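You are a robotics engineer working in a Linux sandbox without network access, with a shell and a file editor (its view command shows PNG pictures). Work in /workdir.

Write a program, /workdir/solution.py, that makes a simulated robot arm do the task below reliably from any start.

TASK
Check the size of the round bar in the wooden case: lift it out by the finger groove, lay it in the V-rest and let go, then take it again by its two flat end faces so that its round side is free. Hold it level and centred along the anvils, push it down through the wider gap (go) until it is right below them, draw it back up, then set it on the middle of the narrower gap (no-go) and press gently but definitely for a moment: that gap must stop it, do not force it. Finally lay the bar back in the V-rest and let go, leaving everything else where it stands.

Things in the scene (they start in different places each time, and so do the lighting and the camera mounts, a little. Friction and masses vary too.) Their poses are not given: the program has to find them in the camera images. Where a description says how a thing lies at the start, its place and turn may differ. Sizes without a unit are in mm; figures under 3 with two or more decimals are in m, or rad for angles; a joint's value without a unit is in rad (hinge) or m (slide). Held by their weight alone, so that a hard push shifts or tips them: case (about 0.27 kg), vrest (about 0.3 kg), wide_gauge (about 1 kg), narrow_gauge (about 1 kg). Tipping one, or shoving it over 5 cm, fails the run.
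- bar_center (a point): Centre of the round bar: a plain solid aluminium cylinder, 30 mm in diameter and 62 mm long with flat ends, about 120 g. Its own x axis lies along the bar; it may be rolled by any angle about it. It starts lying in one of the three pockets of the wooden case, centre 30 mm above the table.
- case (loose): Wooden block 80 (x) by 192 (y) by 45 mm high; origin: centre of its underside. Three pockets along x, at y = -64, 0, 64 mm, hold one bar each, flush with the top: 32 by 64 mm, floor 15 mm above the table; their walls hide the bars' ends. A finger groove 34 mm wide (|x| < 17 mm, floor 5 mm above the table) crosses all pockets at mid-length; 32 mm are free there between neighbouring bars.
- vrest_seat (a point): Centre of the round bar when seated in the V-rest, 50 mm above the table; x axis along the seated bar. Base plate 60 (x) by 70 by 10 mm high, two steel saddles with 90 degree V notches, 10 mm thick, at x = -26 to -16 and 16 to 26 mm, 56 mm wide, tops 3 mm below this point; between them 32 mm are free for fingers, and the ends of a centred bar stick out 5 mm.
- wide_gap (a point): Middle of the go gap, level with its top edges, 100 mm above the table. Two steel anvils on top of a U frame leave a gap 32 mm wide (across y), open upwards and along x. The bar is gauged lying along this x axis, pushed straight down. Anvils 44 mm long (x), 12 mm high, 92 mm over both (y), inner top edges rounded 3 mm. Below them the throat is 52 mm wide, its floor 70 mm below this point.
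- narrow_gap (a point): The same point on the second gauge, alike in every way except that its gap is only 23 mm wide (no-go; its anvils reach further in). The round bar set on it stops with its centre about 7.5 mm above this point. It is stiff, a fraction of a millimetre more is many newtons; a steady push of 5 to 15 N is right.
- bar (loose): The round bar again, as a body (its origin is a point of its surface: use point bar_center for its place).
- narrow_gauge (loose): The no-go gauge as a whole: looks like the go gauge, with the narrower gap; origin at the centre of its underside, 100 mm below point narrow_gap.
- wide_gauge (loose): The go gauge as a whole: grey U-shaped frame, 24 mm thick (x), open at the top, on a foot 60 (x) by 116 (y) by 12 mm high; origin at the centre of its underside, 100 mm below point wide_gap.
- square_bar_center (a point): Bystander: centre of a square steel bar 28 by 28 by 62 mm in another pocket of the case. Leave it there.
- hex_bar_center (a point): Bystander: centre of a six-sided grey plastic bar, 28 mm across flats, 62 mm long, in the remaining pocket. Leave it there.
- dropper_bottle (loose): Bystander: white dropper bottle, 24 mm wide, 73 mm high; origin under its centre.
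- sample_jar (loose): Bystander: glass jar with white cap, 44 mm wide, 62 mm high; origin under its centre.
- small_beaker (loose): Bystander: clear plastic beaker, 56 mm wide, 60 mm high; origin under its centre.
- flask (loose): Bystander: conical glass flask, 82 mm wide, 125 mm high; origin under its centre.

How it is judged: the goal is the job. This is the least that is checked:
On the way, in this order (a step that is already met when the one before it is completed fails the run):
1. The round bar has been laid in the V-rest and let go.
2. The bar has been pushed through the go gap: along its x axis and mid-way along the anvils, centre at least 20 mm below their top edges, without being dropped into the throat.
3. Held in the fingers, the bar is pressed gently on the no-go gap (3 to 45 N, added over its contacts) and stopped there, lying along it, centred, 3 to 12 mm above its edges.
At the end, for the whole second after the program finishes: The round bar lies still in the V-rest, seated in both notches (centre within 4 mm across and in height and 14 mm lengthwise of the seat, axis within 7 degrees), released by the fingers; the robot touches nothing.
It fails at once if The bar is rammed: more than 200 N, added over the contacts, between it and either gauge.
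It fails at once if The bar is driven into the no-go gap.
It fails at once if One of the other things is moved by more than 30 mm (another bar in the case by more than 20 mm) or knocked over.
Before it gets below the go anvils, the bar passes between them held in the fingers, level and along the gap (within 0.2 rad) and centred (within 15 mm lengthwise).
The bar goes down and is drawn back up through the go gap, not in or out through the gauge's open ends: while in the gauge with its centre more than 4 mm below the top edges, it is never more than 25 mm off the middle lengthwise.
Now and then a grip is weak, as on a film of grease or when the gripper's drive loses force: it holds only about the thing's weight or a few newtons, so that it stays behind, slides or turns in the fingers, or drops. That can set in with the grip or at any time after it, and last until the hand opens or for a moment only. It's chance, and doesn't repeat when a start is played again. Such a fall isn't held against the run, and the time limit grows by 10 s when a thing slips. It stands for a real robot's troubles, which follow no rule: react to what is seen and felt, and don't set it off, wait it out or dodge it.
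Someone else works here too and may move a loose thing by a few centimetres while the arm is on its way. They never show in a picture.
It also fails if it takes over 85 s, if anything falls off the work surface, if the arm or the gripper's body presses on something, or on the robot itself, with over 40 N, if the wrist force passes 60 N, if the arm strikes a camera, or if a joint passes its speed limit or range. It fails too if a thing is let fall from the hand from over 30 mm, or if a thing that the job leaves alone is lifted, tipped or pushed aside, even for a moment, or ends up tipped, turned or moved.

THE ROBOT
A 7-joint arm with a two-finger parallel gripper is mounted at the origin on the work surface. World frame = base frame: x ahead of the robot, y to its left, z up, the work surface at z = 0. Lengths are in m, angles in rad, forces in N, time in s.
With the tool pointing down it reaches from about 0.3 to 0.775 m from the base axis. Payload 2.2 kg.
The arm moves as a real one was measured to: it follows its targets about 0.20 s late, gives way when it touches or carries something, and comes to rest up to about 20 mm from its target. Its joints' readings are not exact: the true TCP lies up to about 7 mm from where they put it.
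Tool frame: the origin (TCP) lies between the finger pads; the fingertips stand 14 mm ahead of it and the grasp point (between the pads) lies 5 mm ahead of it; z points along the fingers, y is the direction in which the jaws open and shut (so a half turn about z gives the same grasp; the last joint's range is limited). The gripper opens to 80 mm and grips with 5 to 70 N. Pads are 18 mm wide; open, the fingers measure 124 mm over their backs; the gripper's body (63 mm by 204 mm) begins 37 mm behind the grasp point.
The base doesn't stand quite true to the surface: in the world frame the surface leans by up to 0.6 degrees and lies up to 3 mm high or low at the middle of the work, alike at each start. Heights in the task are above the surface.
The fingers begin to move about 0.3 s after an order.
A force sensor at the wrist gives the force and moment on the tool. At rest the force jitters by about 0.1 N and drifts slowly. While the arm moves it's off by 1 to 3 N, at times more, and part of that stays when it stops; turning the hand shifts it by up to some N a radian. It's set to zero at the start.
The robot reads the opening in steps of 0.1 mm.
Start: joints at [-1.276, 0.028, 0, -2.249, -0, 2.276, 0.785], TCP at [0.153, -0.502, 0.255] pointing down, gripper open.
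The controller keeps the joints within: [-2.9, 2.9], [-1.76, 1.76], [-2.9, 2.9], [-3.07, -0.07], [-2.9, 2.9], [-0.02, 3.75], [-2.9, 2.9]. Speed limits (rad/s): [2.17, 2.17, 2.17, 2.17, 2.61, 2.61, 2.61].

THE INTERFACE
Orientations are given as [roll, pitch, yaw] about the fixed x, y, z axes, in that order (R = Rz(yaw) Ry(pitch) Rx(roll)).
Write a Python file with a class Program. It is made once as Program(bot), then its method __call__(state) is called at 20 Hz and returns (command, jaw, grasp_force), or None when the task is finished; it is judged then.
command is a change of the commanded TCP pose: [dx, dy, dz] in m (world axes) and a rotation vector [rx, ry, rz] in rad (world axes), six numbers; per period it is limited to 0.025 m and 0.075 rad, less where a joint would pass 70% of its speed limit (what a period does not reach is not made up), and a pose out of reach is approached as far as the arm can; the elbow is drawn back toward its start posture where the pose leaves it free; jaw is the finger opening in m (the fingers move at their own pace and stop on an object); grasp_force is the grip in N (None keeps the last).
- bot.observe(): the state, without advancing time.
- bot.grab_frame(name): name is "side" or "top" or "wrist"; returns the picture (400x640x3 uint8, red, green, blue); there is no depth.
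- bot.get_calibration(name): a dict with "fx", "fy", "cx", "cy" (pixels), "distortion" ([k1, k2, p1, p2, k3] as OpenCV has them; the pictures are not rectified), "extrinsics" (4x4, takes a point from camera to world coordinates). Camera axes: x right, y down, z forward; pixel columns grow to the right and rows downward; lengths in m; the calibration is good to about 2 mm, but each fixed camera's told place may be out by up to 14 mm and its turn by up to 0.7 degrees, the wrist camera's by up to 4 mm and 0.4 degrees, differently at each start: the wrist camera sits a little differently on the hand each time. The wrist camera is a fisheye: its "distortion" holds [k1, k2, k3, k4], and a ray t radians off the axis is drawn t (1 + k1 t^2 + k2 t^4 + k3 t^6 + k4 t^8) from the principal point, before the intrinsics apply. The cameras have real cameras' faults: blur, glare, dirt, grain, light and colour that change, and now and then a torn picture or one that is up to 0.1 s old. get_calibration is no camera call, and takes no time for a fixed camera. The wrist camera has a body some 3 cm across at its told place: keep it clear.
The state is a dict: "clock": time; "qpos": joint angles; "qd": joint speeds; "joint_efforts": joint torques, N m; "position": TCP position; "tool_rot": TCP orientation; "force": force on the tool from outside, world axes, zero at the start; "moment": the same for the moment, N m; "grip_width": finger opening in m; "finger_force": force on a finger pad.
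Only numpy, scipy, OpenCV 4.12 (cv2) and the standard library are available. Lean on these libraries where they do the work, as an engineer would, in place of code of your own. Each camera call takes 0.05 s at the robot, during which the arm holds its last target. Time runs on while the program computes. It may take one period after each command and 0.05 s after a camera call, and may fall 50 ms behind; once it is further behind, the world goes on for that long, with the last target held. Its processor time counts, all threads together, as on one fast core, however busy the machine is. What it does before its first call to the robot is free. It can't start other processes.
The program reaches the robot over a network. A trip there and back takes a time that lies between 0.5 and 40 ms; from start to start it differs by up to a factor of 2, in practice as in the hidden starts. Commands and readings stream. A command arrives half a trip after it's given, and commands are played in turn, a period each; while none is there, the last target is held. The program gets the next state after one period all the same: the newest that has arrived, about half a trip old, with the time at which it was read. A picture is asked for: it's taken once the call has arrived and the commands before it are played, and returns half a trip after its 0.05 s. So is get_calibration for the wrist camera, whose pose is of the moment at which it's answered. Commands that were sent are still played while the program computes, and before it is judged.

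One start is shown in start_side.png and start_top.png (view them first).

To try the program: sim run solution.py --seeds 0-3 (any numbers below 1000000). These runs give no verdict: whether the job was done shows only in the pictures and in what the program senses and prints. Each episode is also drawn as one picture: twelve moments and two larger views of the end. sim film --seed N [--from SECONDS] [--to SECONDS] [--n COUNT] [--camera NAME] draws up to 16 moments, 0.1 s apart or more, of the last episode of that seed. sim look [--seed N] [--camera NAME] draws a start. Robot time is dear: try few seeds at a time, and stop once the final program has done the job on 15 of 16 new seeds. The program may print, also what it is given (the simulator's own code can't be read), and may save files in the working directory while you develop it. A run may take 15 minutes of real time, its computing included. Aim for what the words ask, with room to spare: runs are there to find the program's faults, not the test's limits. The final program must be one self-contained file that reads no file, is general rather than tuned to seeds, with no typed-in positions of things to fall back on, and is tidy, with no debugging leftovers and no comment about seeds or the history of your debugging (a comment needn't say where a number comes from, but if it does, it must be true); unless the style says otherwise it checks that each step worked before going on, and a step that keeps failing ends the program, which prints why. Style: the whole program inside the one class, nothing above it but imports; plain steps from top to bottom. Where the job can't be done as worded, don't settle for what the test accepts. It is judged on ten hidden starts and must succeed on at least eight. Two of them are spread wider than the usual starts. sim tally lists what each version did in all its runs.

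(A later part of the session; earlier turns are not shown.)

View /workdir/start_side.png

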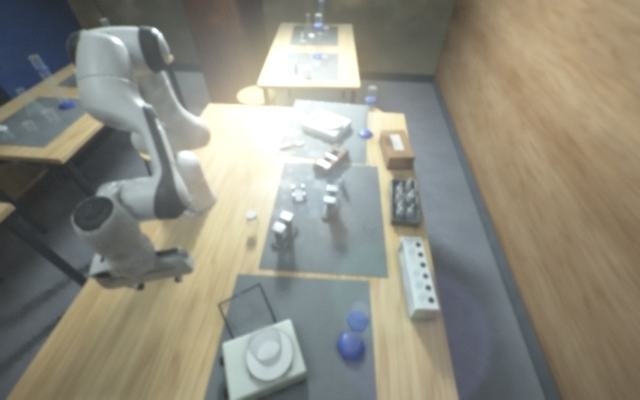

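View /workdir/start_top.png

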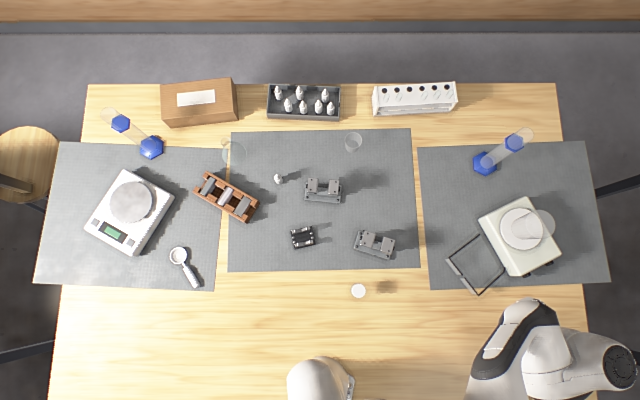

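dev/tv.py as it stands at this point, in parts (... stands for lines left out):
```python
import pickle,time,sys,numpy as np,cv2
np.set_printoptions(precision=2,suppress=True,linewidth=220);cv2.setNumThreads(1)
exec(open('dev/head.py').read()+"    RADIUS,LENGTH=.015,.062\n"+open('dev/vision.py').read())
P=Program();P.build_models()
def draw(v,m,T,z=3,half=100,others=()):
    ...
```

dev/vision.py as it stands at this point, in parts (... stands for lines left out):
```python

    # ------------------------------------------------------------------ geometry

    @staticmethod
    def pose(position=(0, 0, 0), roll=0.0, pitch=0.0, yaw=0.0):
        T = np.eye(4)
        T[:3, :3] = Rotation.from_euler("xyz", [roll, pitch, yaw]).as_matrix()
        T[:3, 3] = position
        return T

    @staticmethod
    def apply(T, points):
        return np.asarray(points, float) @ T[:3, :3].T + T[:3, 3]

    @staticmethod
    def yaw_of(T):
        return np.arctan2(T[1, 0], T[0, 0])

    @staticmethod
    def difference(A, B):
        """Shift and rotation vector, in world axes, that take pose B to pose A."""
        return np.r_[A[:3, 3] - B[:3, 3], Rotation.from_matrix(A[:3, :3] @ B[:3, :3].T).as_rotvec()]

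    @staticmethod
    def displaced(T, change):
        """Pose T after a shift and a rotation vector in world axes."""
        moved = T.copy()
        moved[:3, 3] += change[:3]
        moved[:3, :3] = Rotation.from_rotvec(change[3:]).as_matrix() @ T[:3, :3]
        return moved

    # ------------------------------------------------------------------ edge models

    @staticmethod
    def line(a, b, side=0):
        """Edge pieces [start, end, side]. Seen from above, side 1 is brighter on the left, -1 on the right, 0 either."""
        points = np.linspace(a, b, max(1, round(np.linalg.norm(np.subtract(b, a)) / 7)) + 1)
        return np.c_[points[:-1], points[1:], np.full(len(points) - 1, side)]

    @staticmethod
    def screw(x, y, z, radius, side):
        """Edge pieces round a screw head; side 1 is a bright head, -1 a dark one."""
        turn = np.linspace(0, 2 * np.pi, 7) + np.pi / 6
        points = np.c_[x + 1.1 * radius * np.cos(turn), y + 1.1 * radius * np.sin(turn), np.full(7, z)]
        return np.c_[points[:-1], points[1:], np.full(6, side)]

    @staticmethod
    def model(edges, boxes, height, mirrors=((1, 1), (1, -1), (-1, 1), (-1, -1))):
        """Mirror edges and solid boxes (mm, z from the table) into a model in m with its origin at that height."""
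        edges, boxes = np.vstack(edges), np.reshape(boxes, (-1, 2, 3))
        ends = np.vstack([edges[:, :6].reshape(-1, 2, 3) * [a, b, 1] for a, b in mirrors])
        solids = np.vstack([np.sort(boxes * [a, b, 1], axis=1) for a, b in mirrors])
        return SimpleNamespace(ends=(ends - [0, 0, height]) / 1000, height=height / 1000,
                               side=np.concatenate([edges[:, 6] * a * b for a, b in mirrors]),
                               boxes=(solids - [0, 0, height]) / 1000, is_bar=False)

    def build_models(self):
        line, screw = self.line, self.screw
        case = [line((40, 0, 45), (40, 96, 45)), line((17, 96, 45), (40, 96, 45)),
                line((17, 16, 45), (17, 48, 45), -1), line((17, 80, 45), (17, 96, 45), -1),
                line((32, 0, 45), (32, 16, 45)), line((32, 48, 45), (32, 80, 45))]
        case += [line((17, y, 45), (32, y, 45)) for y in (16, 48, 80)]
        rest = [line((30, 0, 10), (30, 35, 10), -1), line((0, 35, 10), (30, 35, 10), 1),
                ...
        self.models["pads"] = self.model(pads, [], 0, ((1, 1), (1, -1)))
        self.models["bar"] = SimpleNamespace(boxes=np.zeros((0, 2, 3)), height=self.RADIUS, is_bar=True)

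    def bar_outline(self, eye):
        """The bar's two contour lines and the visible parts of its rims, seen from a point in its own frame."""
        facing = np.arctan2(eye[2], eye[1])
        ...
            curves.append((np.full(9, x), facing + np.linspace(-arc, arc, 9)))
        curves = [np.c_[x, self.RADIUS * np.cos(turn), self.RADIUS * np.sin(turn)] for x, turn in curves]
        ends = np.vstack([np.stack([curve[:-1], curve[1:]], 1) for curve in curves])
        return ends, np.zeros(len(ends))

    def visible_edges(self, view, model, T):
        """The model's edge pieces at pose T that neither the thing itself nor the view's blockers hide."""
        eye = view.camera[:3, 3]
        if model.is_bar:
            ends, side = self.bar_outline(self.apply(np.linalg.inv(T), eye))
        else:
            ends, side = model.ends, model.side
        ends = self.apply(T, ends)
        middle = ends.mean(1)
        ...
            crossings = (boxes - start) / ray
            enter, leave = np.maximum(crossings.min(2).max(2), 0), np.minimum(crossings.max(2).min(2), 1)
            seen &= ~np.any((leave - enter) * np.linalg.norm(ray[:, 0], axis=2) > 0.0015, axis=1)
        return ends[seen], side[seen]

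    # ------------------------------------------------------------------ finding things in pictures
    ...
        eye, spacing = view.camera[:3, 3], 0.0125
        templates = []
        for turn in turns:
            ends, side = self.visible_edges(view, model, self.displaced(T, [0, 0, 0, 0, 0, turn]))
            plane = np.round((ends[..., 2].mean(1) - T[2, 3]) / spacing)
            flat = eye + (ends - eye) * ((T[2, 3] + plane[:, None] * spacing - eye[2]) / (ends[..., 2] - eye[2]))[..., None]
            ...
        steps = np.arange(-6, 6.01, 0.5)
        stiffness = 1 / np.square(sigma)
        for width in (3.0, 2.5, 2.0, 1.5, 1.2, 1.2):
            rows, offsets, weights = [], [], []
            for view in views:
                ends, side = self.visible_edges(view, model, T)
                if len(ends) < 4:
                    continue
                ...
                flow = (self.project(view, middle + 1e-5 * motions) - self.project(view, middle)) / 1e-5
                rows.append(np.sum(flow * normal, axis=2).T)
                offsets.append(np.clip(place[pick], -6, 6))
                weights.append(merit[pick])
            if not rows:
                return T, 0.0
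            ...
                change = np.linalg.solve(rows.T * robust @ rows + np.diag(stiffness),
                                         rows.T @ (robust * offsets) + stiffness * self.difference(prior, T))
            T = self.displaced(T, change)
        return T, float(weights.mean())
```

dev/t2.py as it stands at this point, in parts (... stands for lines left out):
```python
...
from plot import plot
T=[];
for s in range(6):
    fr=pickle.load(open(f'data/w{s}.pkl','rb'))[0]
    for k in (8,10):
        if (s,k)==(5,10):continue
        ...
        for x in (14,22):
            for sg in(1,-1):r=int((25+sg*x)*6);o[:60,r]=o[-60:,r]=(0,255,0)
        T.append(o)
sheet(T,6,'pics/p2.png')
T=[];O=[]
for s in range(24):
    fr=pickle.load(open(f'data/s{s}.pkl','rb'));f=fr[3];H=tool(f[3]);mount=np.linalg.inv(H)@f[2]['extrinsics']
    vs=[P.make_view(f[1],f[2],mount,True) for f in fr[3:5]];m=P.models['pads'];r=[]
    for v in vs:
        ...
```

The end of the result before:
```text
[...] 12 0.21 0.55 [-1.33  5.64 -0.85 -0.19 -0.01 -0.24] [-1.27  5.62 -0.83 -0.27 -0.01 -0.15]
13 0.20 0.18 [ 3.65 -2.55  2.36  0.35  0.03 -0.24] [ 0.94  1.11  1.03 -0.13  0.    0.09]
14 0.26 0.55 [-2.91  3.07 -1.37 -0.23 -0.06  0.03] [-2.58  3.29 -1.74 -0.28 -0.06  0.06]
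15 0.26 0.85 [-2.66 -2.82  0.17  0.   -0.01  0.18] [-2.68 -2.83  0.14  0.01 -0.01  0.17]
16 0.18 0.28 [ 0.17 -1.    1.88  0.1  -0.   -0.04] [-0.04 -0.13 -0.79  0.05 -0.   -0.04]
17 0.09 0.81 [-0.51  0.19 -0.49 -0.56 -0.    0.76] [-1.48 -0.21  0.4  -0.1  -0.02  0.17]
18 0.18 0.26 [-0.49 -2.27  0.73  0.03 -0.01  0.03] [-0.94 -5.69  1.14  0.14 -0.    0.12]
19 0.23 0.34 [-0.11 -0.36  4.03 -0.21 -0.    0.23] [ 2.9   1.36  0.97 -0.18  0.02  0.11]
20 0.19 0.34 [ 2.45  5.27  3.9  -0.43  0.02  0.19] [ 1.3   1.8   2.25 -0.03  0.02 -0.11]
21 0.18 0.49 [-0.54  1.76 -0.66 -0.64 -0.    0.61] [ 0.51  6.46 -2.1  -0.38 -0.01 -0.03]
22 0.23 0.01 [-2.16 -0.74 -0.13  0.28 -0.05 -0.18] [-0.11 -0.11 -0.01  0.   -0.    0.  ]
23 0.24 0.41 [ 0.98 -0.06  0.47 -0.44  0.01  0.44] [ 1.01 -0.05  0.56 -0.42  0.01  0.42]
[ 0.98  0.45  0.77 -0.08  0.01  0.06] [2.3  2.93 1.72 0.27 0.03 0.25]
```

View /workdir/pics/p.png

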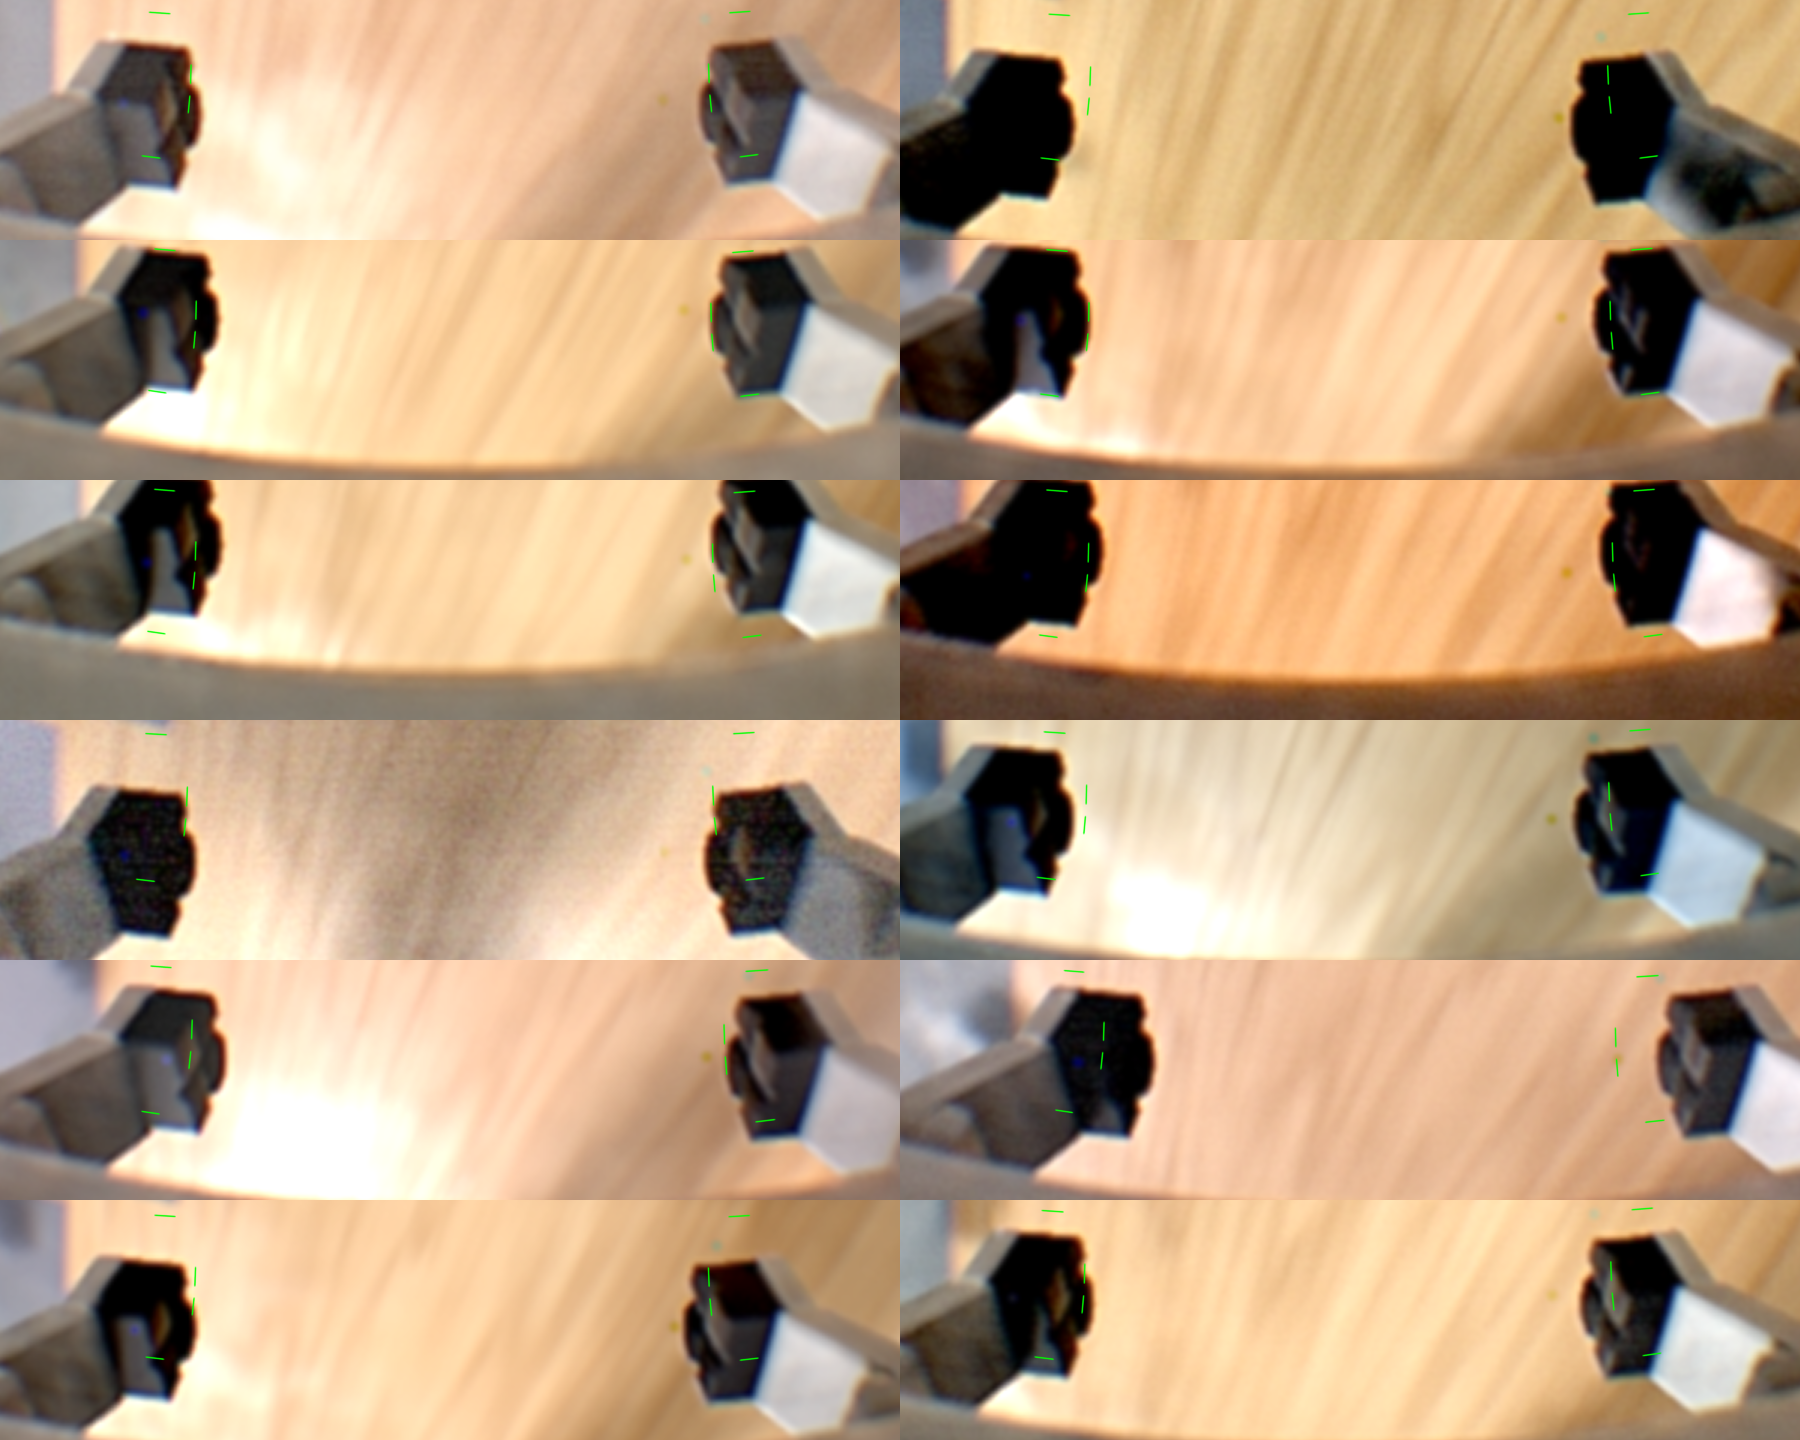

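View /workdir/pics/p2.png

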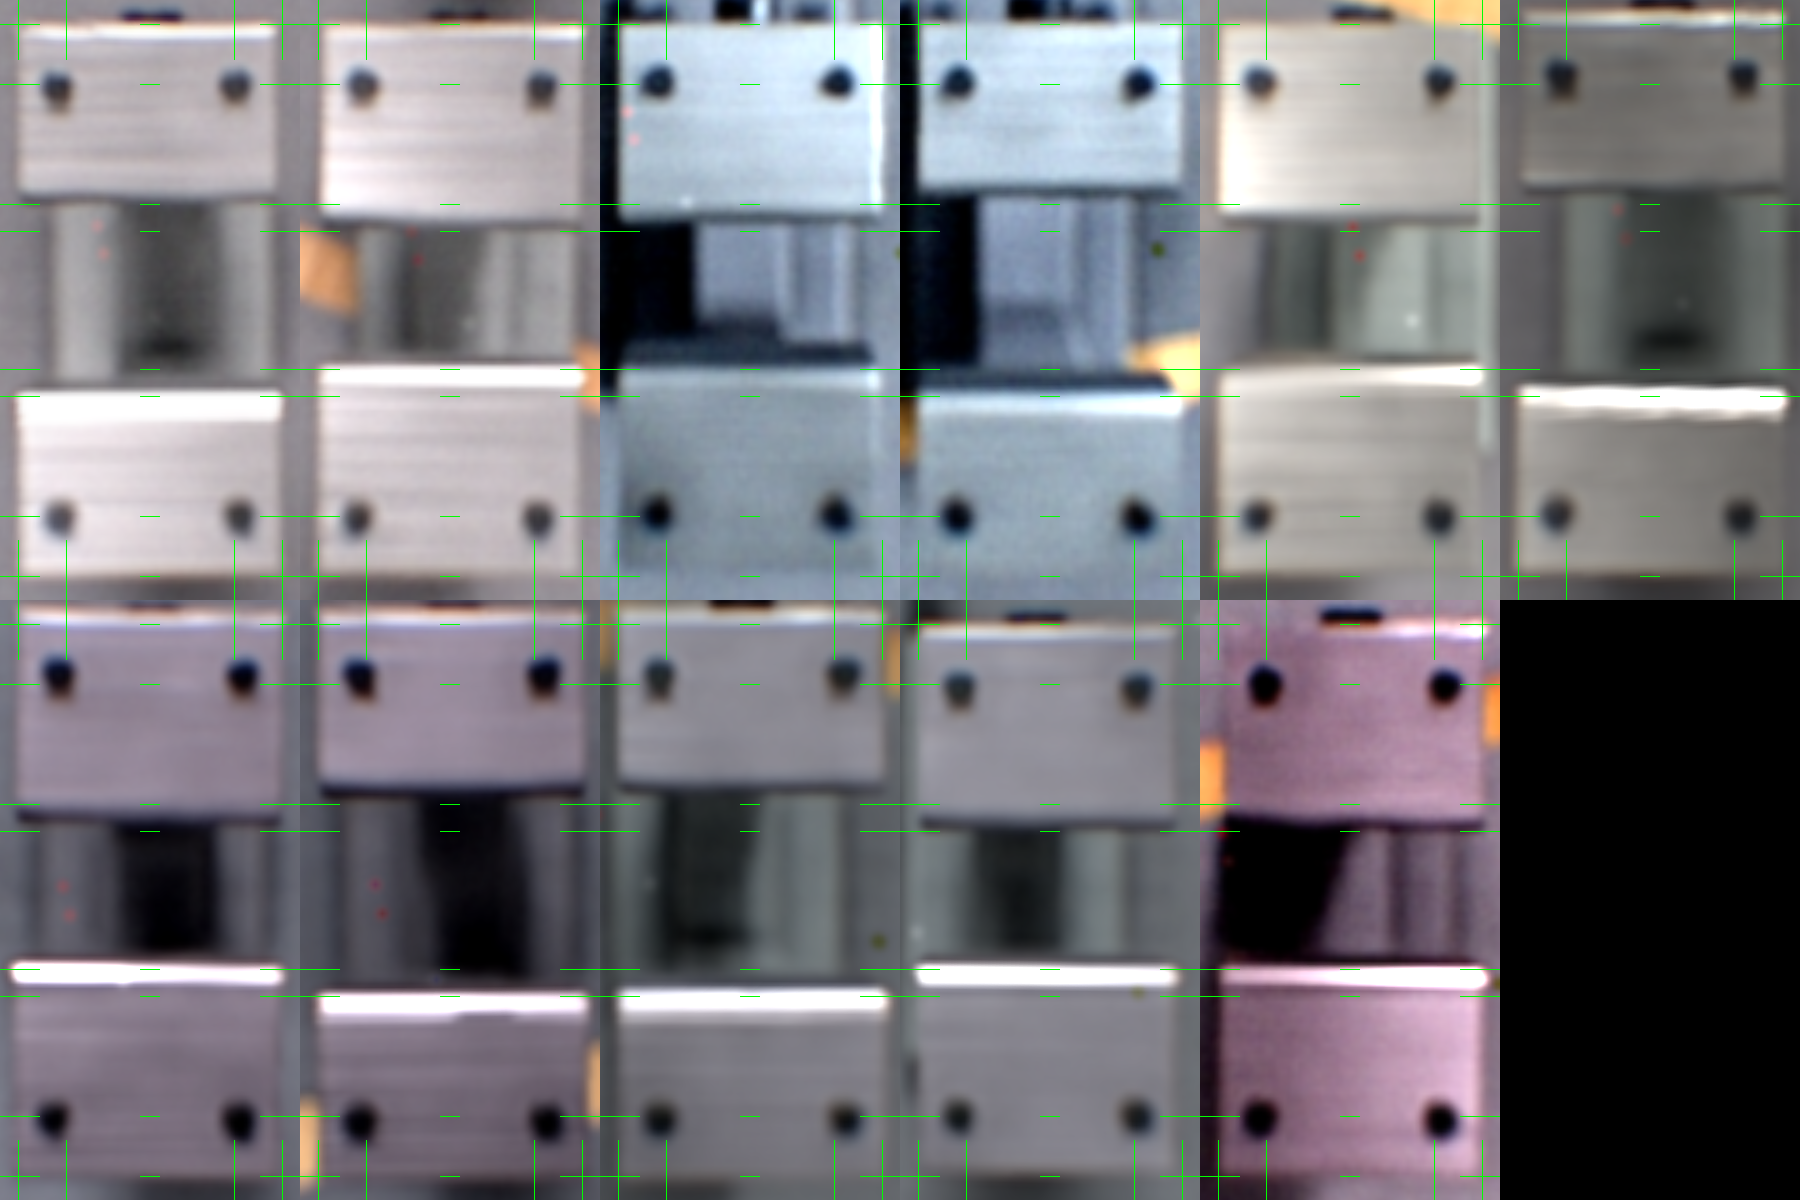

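```bash
cd /workdir; python3 - <<'E'
s=open('dev/vision.py').read()
a=s.index("    @staticmethod\n    def line(");b=s.index("    def bar_outline")
s=s[:a]+'''    @staticmethod
    def line(a, b, side=0, weight=1.0):
        """Edge pieces [start, end, side, weight]. From above, side 1 is brighter on the left, -1 right, 0 either."""
        points = np.linspace(a, b, max(1, round(np.linalg.norm(np.subtract(b, a)) / 7)) + 1)
        return np.c_[points[:-1], points[1:], np.tile([side, weight], (len(points) - 1, 1))]

    @staticmethod
    def screw(x, y, z, radius, side, weight=1.0):
        """Edge pieces round a screw head; side 1 is a bright head, -1 a dark one."""
        turn = np.linspace(0, 2 * np.pi, 7) + np.pi / 6
        points = np.c_[x + 1.1 * radius * np.cos(turn), y + 1.1 * radius * np.sin(turn), np.full(7, z)]
        return np.c_[points[:-1], points[1:], np.tile([side, weight], (6, 1))]

    @staticmethod
    def model(edges, boxes, height, mirrors=((1, 1), (1, -1), (-1, 1), (-1, -1))):
        """Mirror edges and solid boxes (mm, z from the table) into a model in m with its origin at that height."""
        edges, boxes = np.vstack(edges), np.reshape(boxes, (-1, 2, 3))
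        ends = np.vstack([edges[:, :6].reshape(-1, 2, 3) * [a, b, 1] for a, b in mirrors])
        solids = np.vstack([np.sort(boxes * [a, b, 1], axis=1) for a, b in mirrors])
        return SimpleNamespace(ends=(ends - [0, 0, height]) / 1000, boxes=(solids - [0, 0, height]) / 1000,
                               side=np.concatenate([edges[:, 6] * a * b for a, b in mirrors]),
                               weight=np.tile(edges[:, 7], len(mirrors)), height=height / 1000, is_bar=False)

    def build_models(self):
        line, screw = self.line, self.screw
        case = [line((40, 0, 45), (40, 96, 45)), line((17, 96, 45), (40, 96, 45)),
                line((17, 16, 45), (17, 48, 45), -1), line((17, 80, 45), (17, 96, 45), -1),
                line((32, 0, 45), (32, 16, 45)), line((32, 48, 45), (32, 80, 45))]
        case += [line((17, y, 45), (32, y, 45)) for y in (16, 48, 80)]
        rest = [line((30, 0, 10), (30, 35, 10), -1, 0.4), line((0, 35, 10), (30, 35, 10), -1, 0.4),
                line((16, 28, 47), (26, 28, 47)), line((16, 0, 28.8), (26, 0, 28.8)), screw(7.5, 29, 12, 4, 1, 2)]
        for x, side in ((16, -1), (26, 0)):
            rest += [line((x, 0, 28.8), (x, 18.2, 47), side), line((x, 18.2, 47), (x, 28, 47), side)]
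        rest[1][:, 6] = 1
        self.models = {
            "case": self.model(case, [(32, 0, 0, 40, 96, 45), (17, 16, 0, 40, 48, 45), (17, 80, 0, 40, 96, 45)], 30),
            "rest": self.model(rest, [(0, 0, 0, 30, 35, 10), (16, 0, 0, 26, 28, 28), (16, 9, 0, 26, 28, 37),
                                      (16, 18, 0, 26, 28, 47)], 50)}
        for name, gap in (("go", 32), ("no-go", 23)):
            gauge = [line((22, gap / 2 + 2, 99.5), (22, 46, 99.5), 0, 0.6), line((0, 46, 99.5), (22, 46, 99.5), 0, 0.2),
                     line((0, gap / 2 + 1, 99), (22, gap / 2 + 1, 99), 1, 0.2), screw(15, 36, 100.5, 2.7, -1, 4),
                     line((30, 0, 12), (30, 58, 12), 0, 0.4), line((0, 58, 12), (30, 58, 12), 0, 0.4),
                     screw(22, 50, 13, 3.5, -1, 0.5)]
            self.models[name] = self.model(gauge, [(0, gap / 2 + 1.5, 88, 22, 45, 99), (0, 26, 0, 12, 44, 88),
                                                   (0, 0, 0, 12, 44, 30)], 100)
        pads = [line((8, 42, -8), (8, 45, -8), -1, 4), line((8, 45, -8), (8, 48, -8), -1, 4),
                line((-8, 42, 8), (-8, 44.5, 8), 1, 4), line((-8, 44.5, 8), (-8, 47, 8), 1, 4),
                line((-3.5, 40.2, -3.7), (-5, 40.2, -0.5), 1, 8), line((-0.5, 40.2, -5), (-3.5, 40.2, -3.7), 1, 8)]
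        self.models["pads"] = self.model(pads, [], 0, ((1, 1), (1, -1)))
        self.models["bar"] = SimpleNamespace(boxes=np.zeros((0, 2, 3)), height=self.RADIUS, is_bar=True)

'''+s[b:]
s=s.replace("line((0, 35, 10), (30, 35, 10), -1, 0.4)","line((0, 35, 10), (30, 35, 10), 1, 0.4)").replace("        rest[1][:, 6] = 1\n","")
s=s.replace("return ends, np.zeros(len(ends))","return ends, np.zeros(len(ends)), np.ones(len(ends))").replace("ends, side = self.bar_outline","ends, side, weight = self.bar_outline").replace("ends, side = model.ends, model.side","ends, side, weight = model.ends, model.side, model.weight").replace("return ends[seen], side[seen]","return ends[seen], side[seen], weight[seen]")
s=s.replace("ends, side = self.visible_edges(view, model, self","ends, side, _ = self.visible_edges(view, model, self").replace("ends, side = self.visible_edges(view, model, T)","ends, side, weight = self.visible_edges(view, model, T)")
s=s.replace("rows, offsets, weights = [], [], []","rows, offsets, weights, merits = [], [], [], []").replace("weights.append(merit[pick])","weights.append(merit[pick] * weight)\n                merits.append(merit[pick])").replace("float(weights.mean())","float(np.concatenate(merits).mean())")
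open('dev/vision.py','w').write(s)
s=open('dev/tv.py').read().replace("e,s=P.vis","e,s,_=P.vis")
s=s[:s.index("def tool")]+'''G=P.pose([0,0,.005],np.pi)
def tool(st): return P.pose(st['position'],*st['tool_rot'])@G
def calib(f):
    mount=np.linalg.inv(tool(f[3]))@f[2]['extrinsics'];v=P.make_view(f[1],f[2],mount,True);m=P.models['pads']
    sc,T1=P.search(v,m,np.eye(4),.009,[0],.0005)[0]
    T2,q=P.refine([v],m,T1,np.eye(4),[.003,.003,.003,.003,.003,.003]);return T2,q,v,np.linalg.inv(T2)@mount
def wview(f,mount):
    w=f[3]['grip_width']/2;H=tool(f[3])
    B=np.array([[[-.022,-.104,.037],[.032,.104,.12]],[[-.011,w-.002,-.01],[.011,w+.02,.037]],[[-.011,-w-.02,-.01],[.011,-w+.002,.037]]]);B[0,:,0]=[-.032,.022]
    return P.make_view(f[1],f[2],H@mount,True,[(H,B)])
'''
open('dev/tv.py','w').write(s)
E
cat > dev/t2.py <<'E'
exec(open('dev/tv.py').read())
T=[];O=[]
for s in range(24):
    fr=pickle.load(open(f'data/s{s}.pkl','rb'));r=[]
    for f in fr[3:5]:
        T2,q,v,_=calib(f);r.append(P.difference(T2,np.eye(4))*1e3)
    print(s,'%.2f'%q,*r);O.append(r[0])
    if s<8:T.append(draw(v,P.models['pads'],T2,3,150)[330:570])
print(np.mean(O,0),np.std(O,0));sheet(T,2)
T=[]
for s in range(5):
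    fr=pickle.load(open(f'data/w{s}.pkl','rb'))[0];mount=calib(fr[0])[3];last=None
    for k,f in enumerate(fr[2:]):
        kind,b=f[4];v=wview(f,mount);res=[]
        for name in dict(case=['case'],vrest=['rest'],gauge=['go','no-go'])[kind]:
            m=P.models[name];T0=P.pose([b[1],b[2],m.height+.002],yaw=b[3])
            sc,T1=P.search(v,m,T0,.05,np.arange(-.3,.31,.05),.0015)[0]
            T2,q=P.refine([v],m,T1,T1,[.02,.02,.006,.008,.008,.2]);res.append((sc,q,name,m,T2))
        sc,q,name,m,T2=max(res,key=lambda r:r[0])
        print(s,k,name,'%.2f %.2f'%(sc,q),(T2[:3,3]-[0,0,m.height])*1e3,Rotation.from_matrix(T2[:3,:3]).as_euler('xyz',degrees=True))
        if s in(0,2,3,4) and k in(4,5,7):
          for z in ((12,47) if k==4 else (12,)):
            Gd=np.stack(np.meshgrid(np.arange(-40,40,1/4),np.arange(62.5,-62.5,-1/4),[z-m.height*1e3]),-1)[:,:,0]*1e-3
            o=P.sample(v,P.apply(T2,Gd));o=(255*np.clip(o/np.percentile(o,98),0,1)**.7).astype('u1')[...,::-1].copy()
            for e in m.ends:
                if abs(e[:,2].mean()-Gd[0,0,2])<.002:e=((e[:,:2]*[4e3,-4e3]+[160,250])*16).astype(int);cv2.line(o,tuple(e[0]),tuple(e[1]),(0,255,0),1,16,4)
            T.append(o)
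sheet(T,4,'pics/p2.png')
E
OMP_NUM_THREADS=1 python3 dev/t2.py
```

View /workdir/pics/p.png

View /workdir/pics/p2.png

```text
0 0.86 [-5.61 -2.23 -1.07  0.05 -0.07  0.26] [-5.66 -2.25 -1.08 -0.   -0.08  0.14]
1 0.75 [-5.25  2.05 -2.16  0.41 -0.04  0.5 ] [-5.22  2.05 -2.16  0.4  -0.04  0.48]
2 0.84 [-6.7  -1.03 -2.7  -1.21 -0.06 -1.55] [-6.67 -1.05 -2.71 -1.12 -0.06 -1.49]
3 0.74 [-3.27 -0.94 -1.28 -1.15 -0.05 -1.44] [-3.28 -0.92 -1.31 -1.1  -0.04 -1.4 ]
4 0.61 [ 2.07  2.05  1.25 -0.49  0.07 -0.68] [ 2.07  2.06  1.24 -0.49  0.07 -0.7 ]
5 0.70 [ 4.17  1.29  1.85 -0.    0.05 -0.2 ] [ 4.22  1.32  1.88  0.03  0.06 -0.1 ]
6 0.86 [-3.65 -1.89  0.44 -0.1  -0.1   0.04] [-3.61 -1.9   0.4  -0.33 -0.1  -0.16]
7 0.80 [-3.61  0.41 -2.06 -0.52 -0.07 -0.58] [-3.63  0.38 -2.08 -0.57 -0.07 -0.64]
8 0.86 [-4.39  0.86 -1.46 -2.1  -0.05 -2.66] [-4.4   0.86 -1.48 -2.03 -0.05 -2.62]
9 0.83 [-3.7  -2.19 -1.26  0.11 -0.11 -0.09] [-3.7  -2.16 -1.24  0.08 -0.11 -0.1 ]
10 0.78 [-3.88  0.47 -1.66  0.51  0.1   0.73] [-4.14  0.61 -1.96  0.46  0.08  0.71]
11 0.79 [-7.19 -1.67 -3.5  -0.11 -0.07  0.22] [-7.22 -1.69 -3.54 -0.09 -0.07  0.23]
12 0.76 [-2.1  -0.42 -0.35 -0.37 -0.05 -0.62] [-2.12 -0.42 -0.35 -0.24 -0.07 -0.45]
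13 0.83 [-3.82 -2.46 -0.53 -0.02 -0.09 -0.22] [-3.8  -2.46 -0.54  0.03 -0.09 -0.15]
14 0.84 [-5.31 -1.63 -1.56 -0.04 -0.1  -0.07] [-5.32 -1.63 -1.6   0.   -0.1  -0.04]
15 0.86 [-2.66  2.9   0.04  0.01 -0.12 -0.09] [-2.67  2.9   0.04 -0.01 -0.12 -0.12]
16 0.85 [-5.61  0.1   0.01 -0.29 -0.07 -0.44] [-5.57  0.08  0.02 -0.48 -0.07 -0.69]
17 0.80 [-1.35  0.2  -0.27 -0.72 -0.07 -1.08] [-1.41  0.22 -0.26 -0.61 -0.07 -0.86]
18 0.80 [-5.87 -1.3   0.61  0.23 -0.05  0.13] [-5.85 -1.3   0.62  0.12 -0.05 -0.01]
19 0.72 [-5.25  1.42 -2.5   1.34 -0.07  1.66] [-5.22  1.39 -2.42  0.97 -0.07  1.34]
20 0.84 [-3.24 -0.85 -1.23  0.47 -0.1   0.49] [-3.25 -0.85 -1.14  0.35 -0.12  0.39]
21 0.79 [-2.37 -0.62 -1.74  0.25 -0.11 -0.04] [-2.4  -0.6  -1.85  0.23 -0.11 -0.08]
22 0.78 [-2.52  0.47 -0.3   0.66  0.02  0.17] [-2.5   0.5  -0.25  0.64  0.02  0.2 ]
23 0.92 [-4.04 -0.87  1.16 -1.55 -0.05 -1.84] [-4.03 -0.87  1.19 -1.5  -0.05 -1.79]
[-3.55 -0.24 -0.85 -0.19 -0.05 -0.31] [2.49 1.46 1.31 0.74 0.06 0.9 ]
0 0 case 0.58 0.62 [591.33 192.58   6.18] [ 0.02  0.02 -8.42]
0 1 case 0.48 0.54 [590.96 194.46   7.94] [ 0.03  0.12 -8.2 ]
0 2 case 0.56 0.55 [590.58 193.17   5.67] [-0.01 -0.11 -8.74]
0 3 rest 0.49 0.56 [450.21  13.79   5.79] [ -0.08   0.08 -10.19]
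0 4 rest 0.52 0.49 [449.26  12.81   7.31] [ 0.09 -0.11 -9.59]
0 5 rest 0.46 0.46 [445.21  15.67   1.65] [  0.05   0.03 -10.32]
0 6 go 0.66 0.63 [ 544.04 -108.07    6.78] [-0.01 -0.05  6.9 ]
0 7 go 0.53 0.50 [ 543.61 -106.84    7.29] [-0.32  0.05  6.84]
0 8 no-go 0.60 0.56 [ 587.59 -289.66    5.6 ] [ 0.11  0.02 21.5 ]
0 9 no-go 0.49 0.51 [ 586.44 -288.75    7.62] [-0.35  0.05 21.58]
1 0 case 0.46 0.63 [480.49 199.16   8.79] [-0.02 -0.05 12.59]
1 1 case 0.40 0.54 [478.81 200.93   8.42] [-0.24 -0.22 13.01]
1 2 case 0.45 0.59 [478.34 199.28   6.53] [-0.19 -0.19 12.48]
1 3 rest 0.39 0.49 [ 515.51 -105.64    5.07] [-0.03 -0.13 -5.43]
1 4 rest 0.39 0.46 [ 515.02 -104.57    4.18] [-0.05  0.04 -5.39]
1 5 rest 0.44 0.52 [ 511.94 -101.55    4.13] [-0.01 -0.23 -5.91]
1 6 no-go 0.39 0.58 [644.85 -42.71   6.96] [-0.33 -0.18  9.24]
1 7 no-go 0.45 0.54 [644.27 -42.48   6.65] [-0.34 -0.05  9.62]
1 8 go 0.46 0.50 [ 610.42 -252.86    6.84] [ -0.39  -0.12 -11.16]
1 9 go 0.41 0.48 [ 610.46 -251.98    7.09] [ -0.21  -0.1  -10.92]
2 0 case 0.62 0.62 [606.68 280.77   4.62] [-0.09  0.02 -6.14]
2 1 case 0.60 0.56 [605.43 281.58   5.16] [ 0.03 -0.03 -6.  ]
2 2 case 0.59 0.56 [605.75 281.04   3.97] [-0.06  0.1  -6.28]
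2 3 rest 0.50 0.58 [469.32  -7.     1.77] [-0.14 -0.2   7.52]
2 4 rest 0.59 0.54 [468.47  -5.11   3.06] [-0.05  0.11  7.8 ]
2 5 rest 0.45 0.57 [464.87  -2.14   3.61] [ 0.01 -0.16  7.58]
2 6 no-go 0.55 0.58 [ 562.8  -384.22    5.98] [-0.13  0.24 17.82]
2 7 no-go 0.46 0.51 [ 561.83 -383.45    7.6 ] [-0.35  0.02 17.98]
2 8 go 0.60 0.56 [ 626.93 -121.9     5.07] [-0.26  0.08 -0.9 ]
2 9 go 0.49 0.46 [ 626.34 -120.46    6.78] [-0.35  0.03 -0.95]
3 0 case 0.58 0.64 [452.76 251.21   5.93] [ -0.03  -0.   -13.34]
3 1 case 0.50 0.56 [450.77 250.99   5.83] [  0.13  -0.12 -12.98]
3 2 case 0.57 0.63 [451.05 251.86   4.67] [ -0.16  -0.06 -13.31]
3 3 rest 0.56 0.63 [510.33 -85.48   4.98] [0.1  0.13 7.94]
3 4 rest 0.53 0.50 [510.25 -85.05   6.23] [0.02 0.06 8.6 ]
3 5 rest 0.46 0.57 [505.68 -82.07   3.2 ] [-0.02 -0.06  7.93]
3 6 no-go 0.57 0.49 [ 691.83 -123.82    5.49] [-0.06 -0.12 -2.68]
3 7 go 0.39 0.48 [ 691.24 -122.74    7.  ] [-0.49 -0.07 -2.53]
3 8 go 0.50 0.53 [ 440.37 -248.45    6.79] [ -0.13  -0.06 -10.25]
3 9 no-go 0.40 0.48 [ 440.76 -247.39    8.74] [ -0.27  -0.11 -10.35]
4 0 case 0.65 0.65 [513.51 331.89   0.97] [  0.04  -0.06 -30.17]
4 1 case 0.63 0.59 [511.9  332.5   -0.01] [  0.19  -0.01 -29.98]
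4 2 case 0.62 0.58 [513.03 331.35  -0.45] [  0.12  -0.02 -30.  ]
4 3 rest 0.44 0.53 [555.6   49.21  -4.19] [  0.03  -0.   -15.52]
4 4 rest 0.47 0.44 [554.96  49.74   0.62] [  0.1   -0.04 -15.59]
4 5 rest 0.54 0.59 [559.25  48.02  -2.22] [  0.02  -0.21 -16.07]
4 6 go 0.65 0.48 [ 506.67 -367.32   -0.84] [0.   0.04 6.87]
4 7 no-go 0.51 0.48 [ 506.23 -366.24    0.84] [-0.34 -0.06  6.76]
4 8 no-go 0.57 0.54 [599.14 -87.73  -1.52] [ 0.27 -0.2  -0.77]
4 9 go 0.46 0.46 [598.31 -86.27   0.34] [-0.17 -0.11 -0.99]
```

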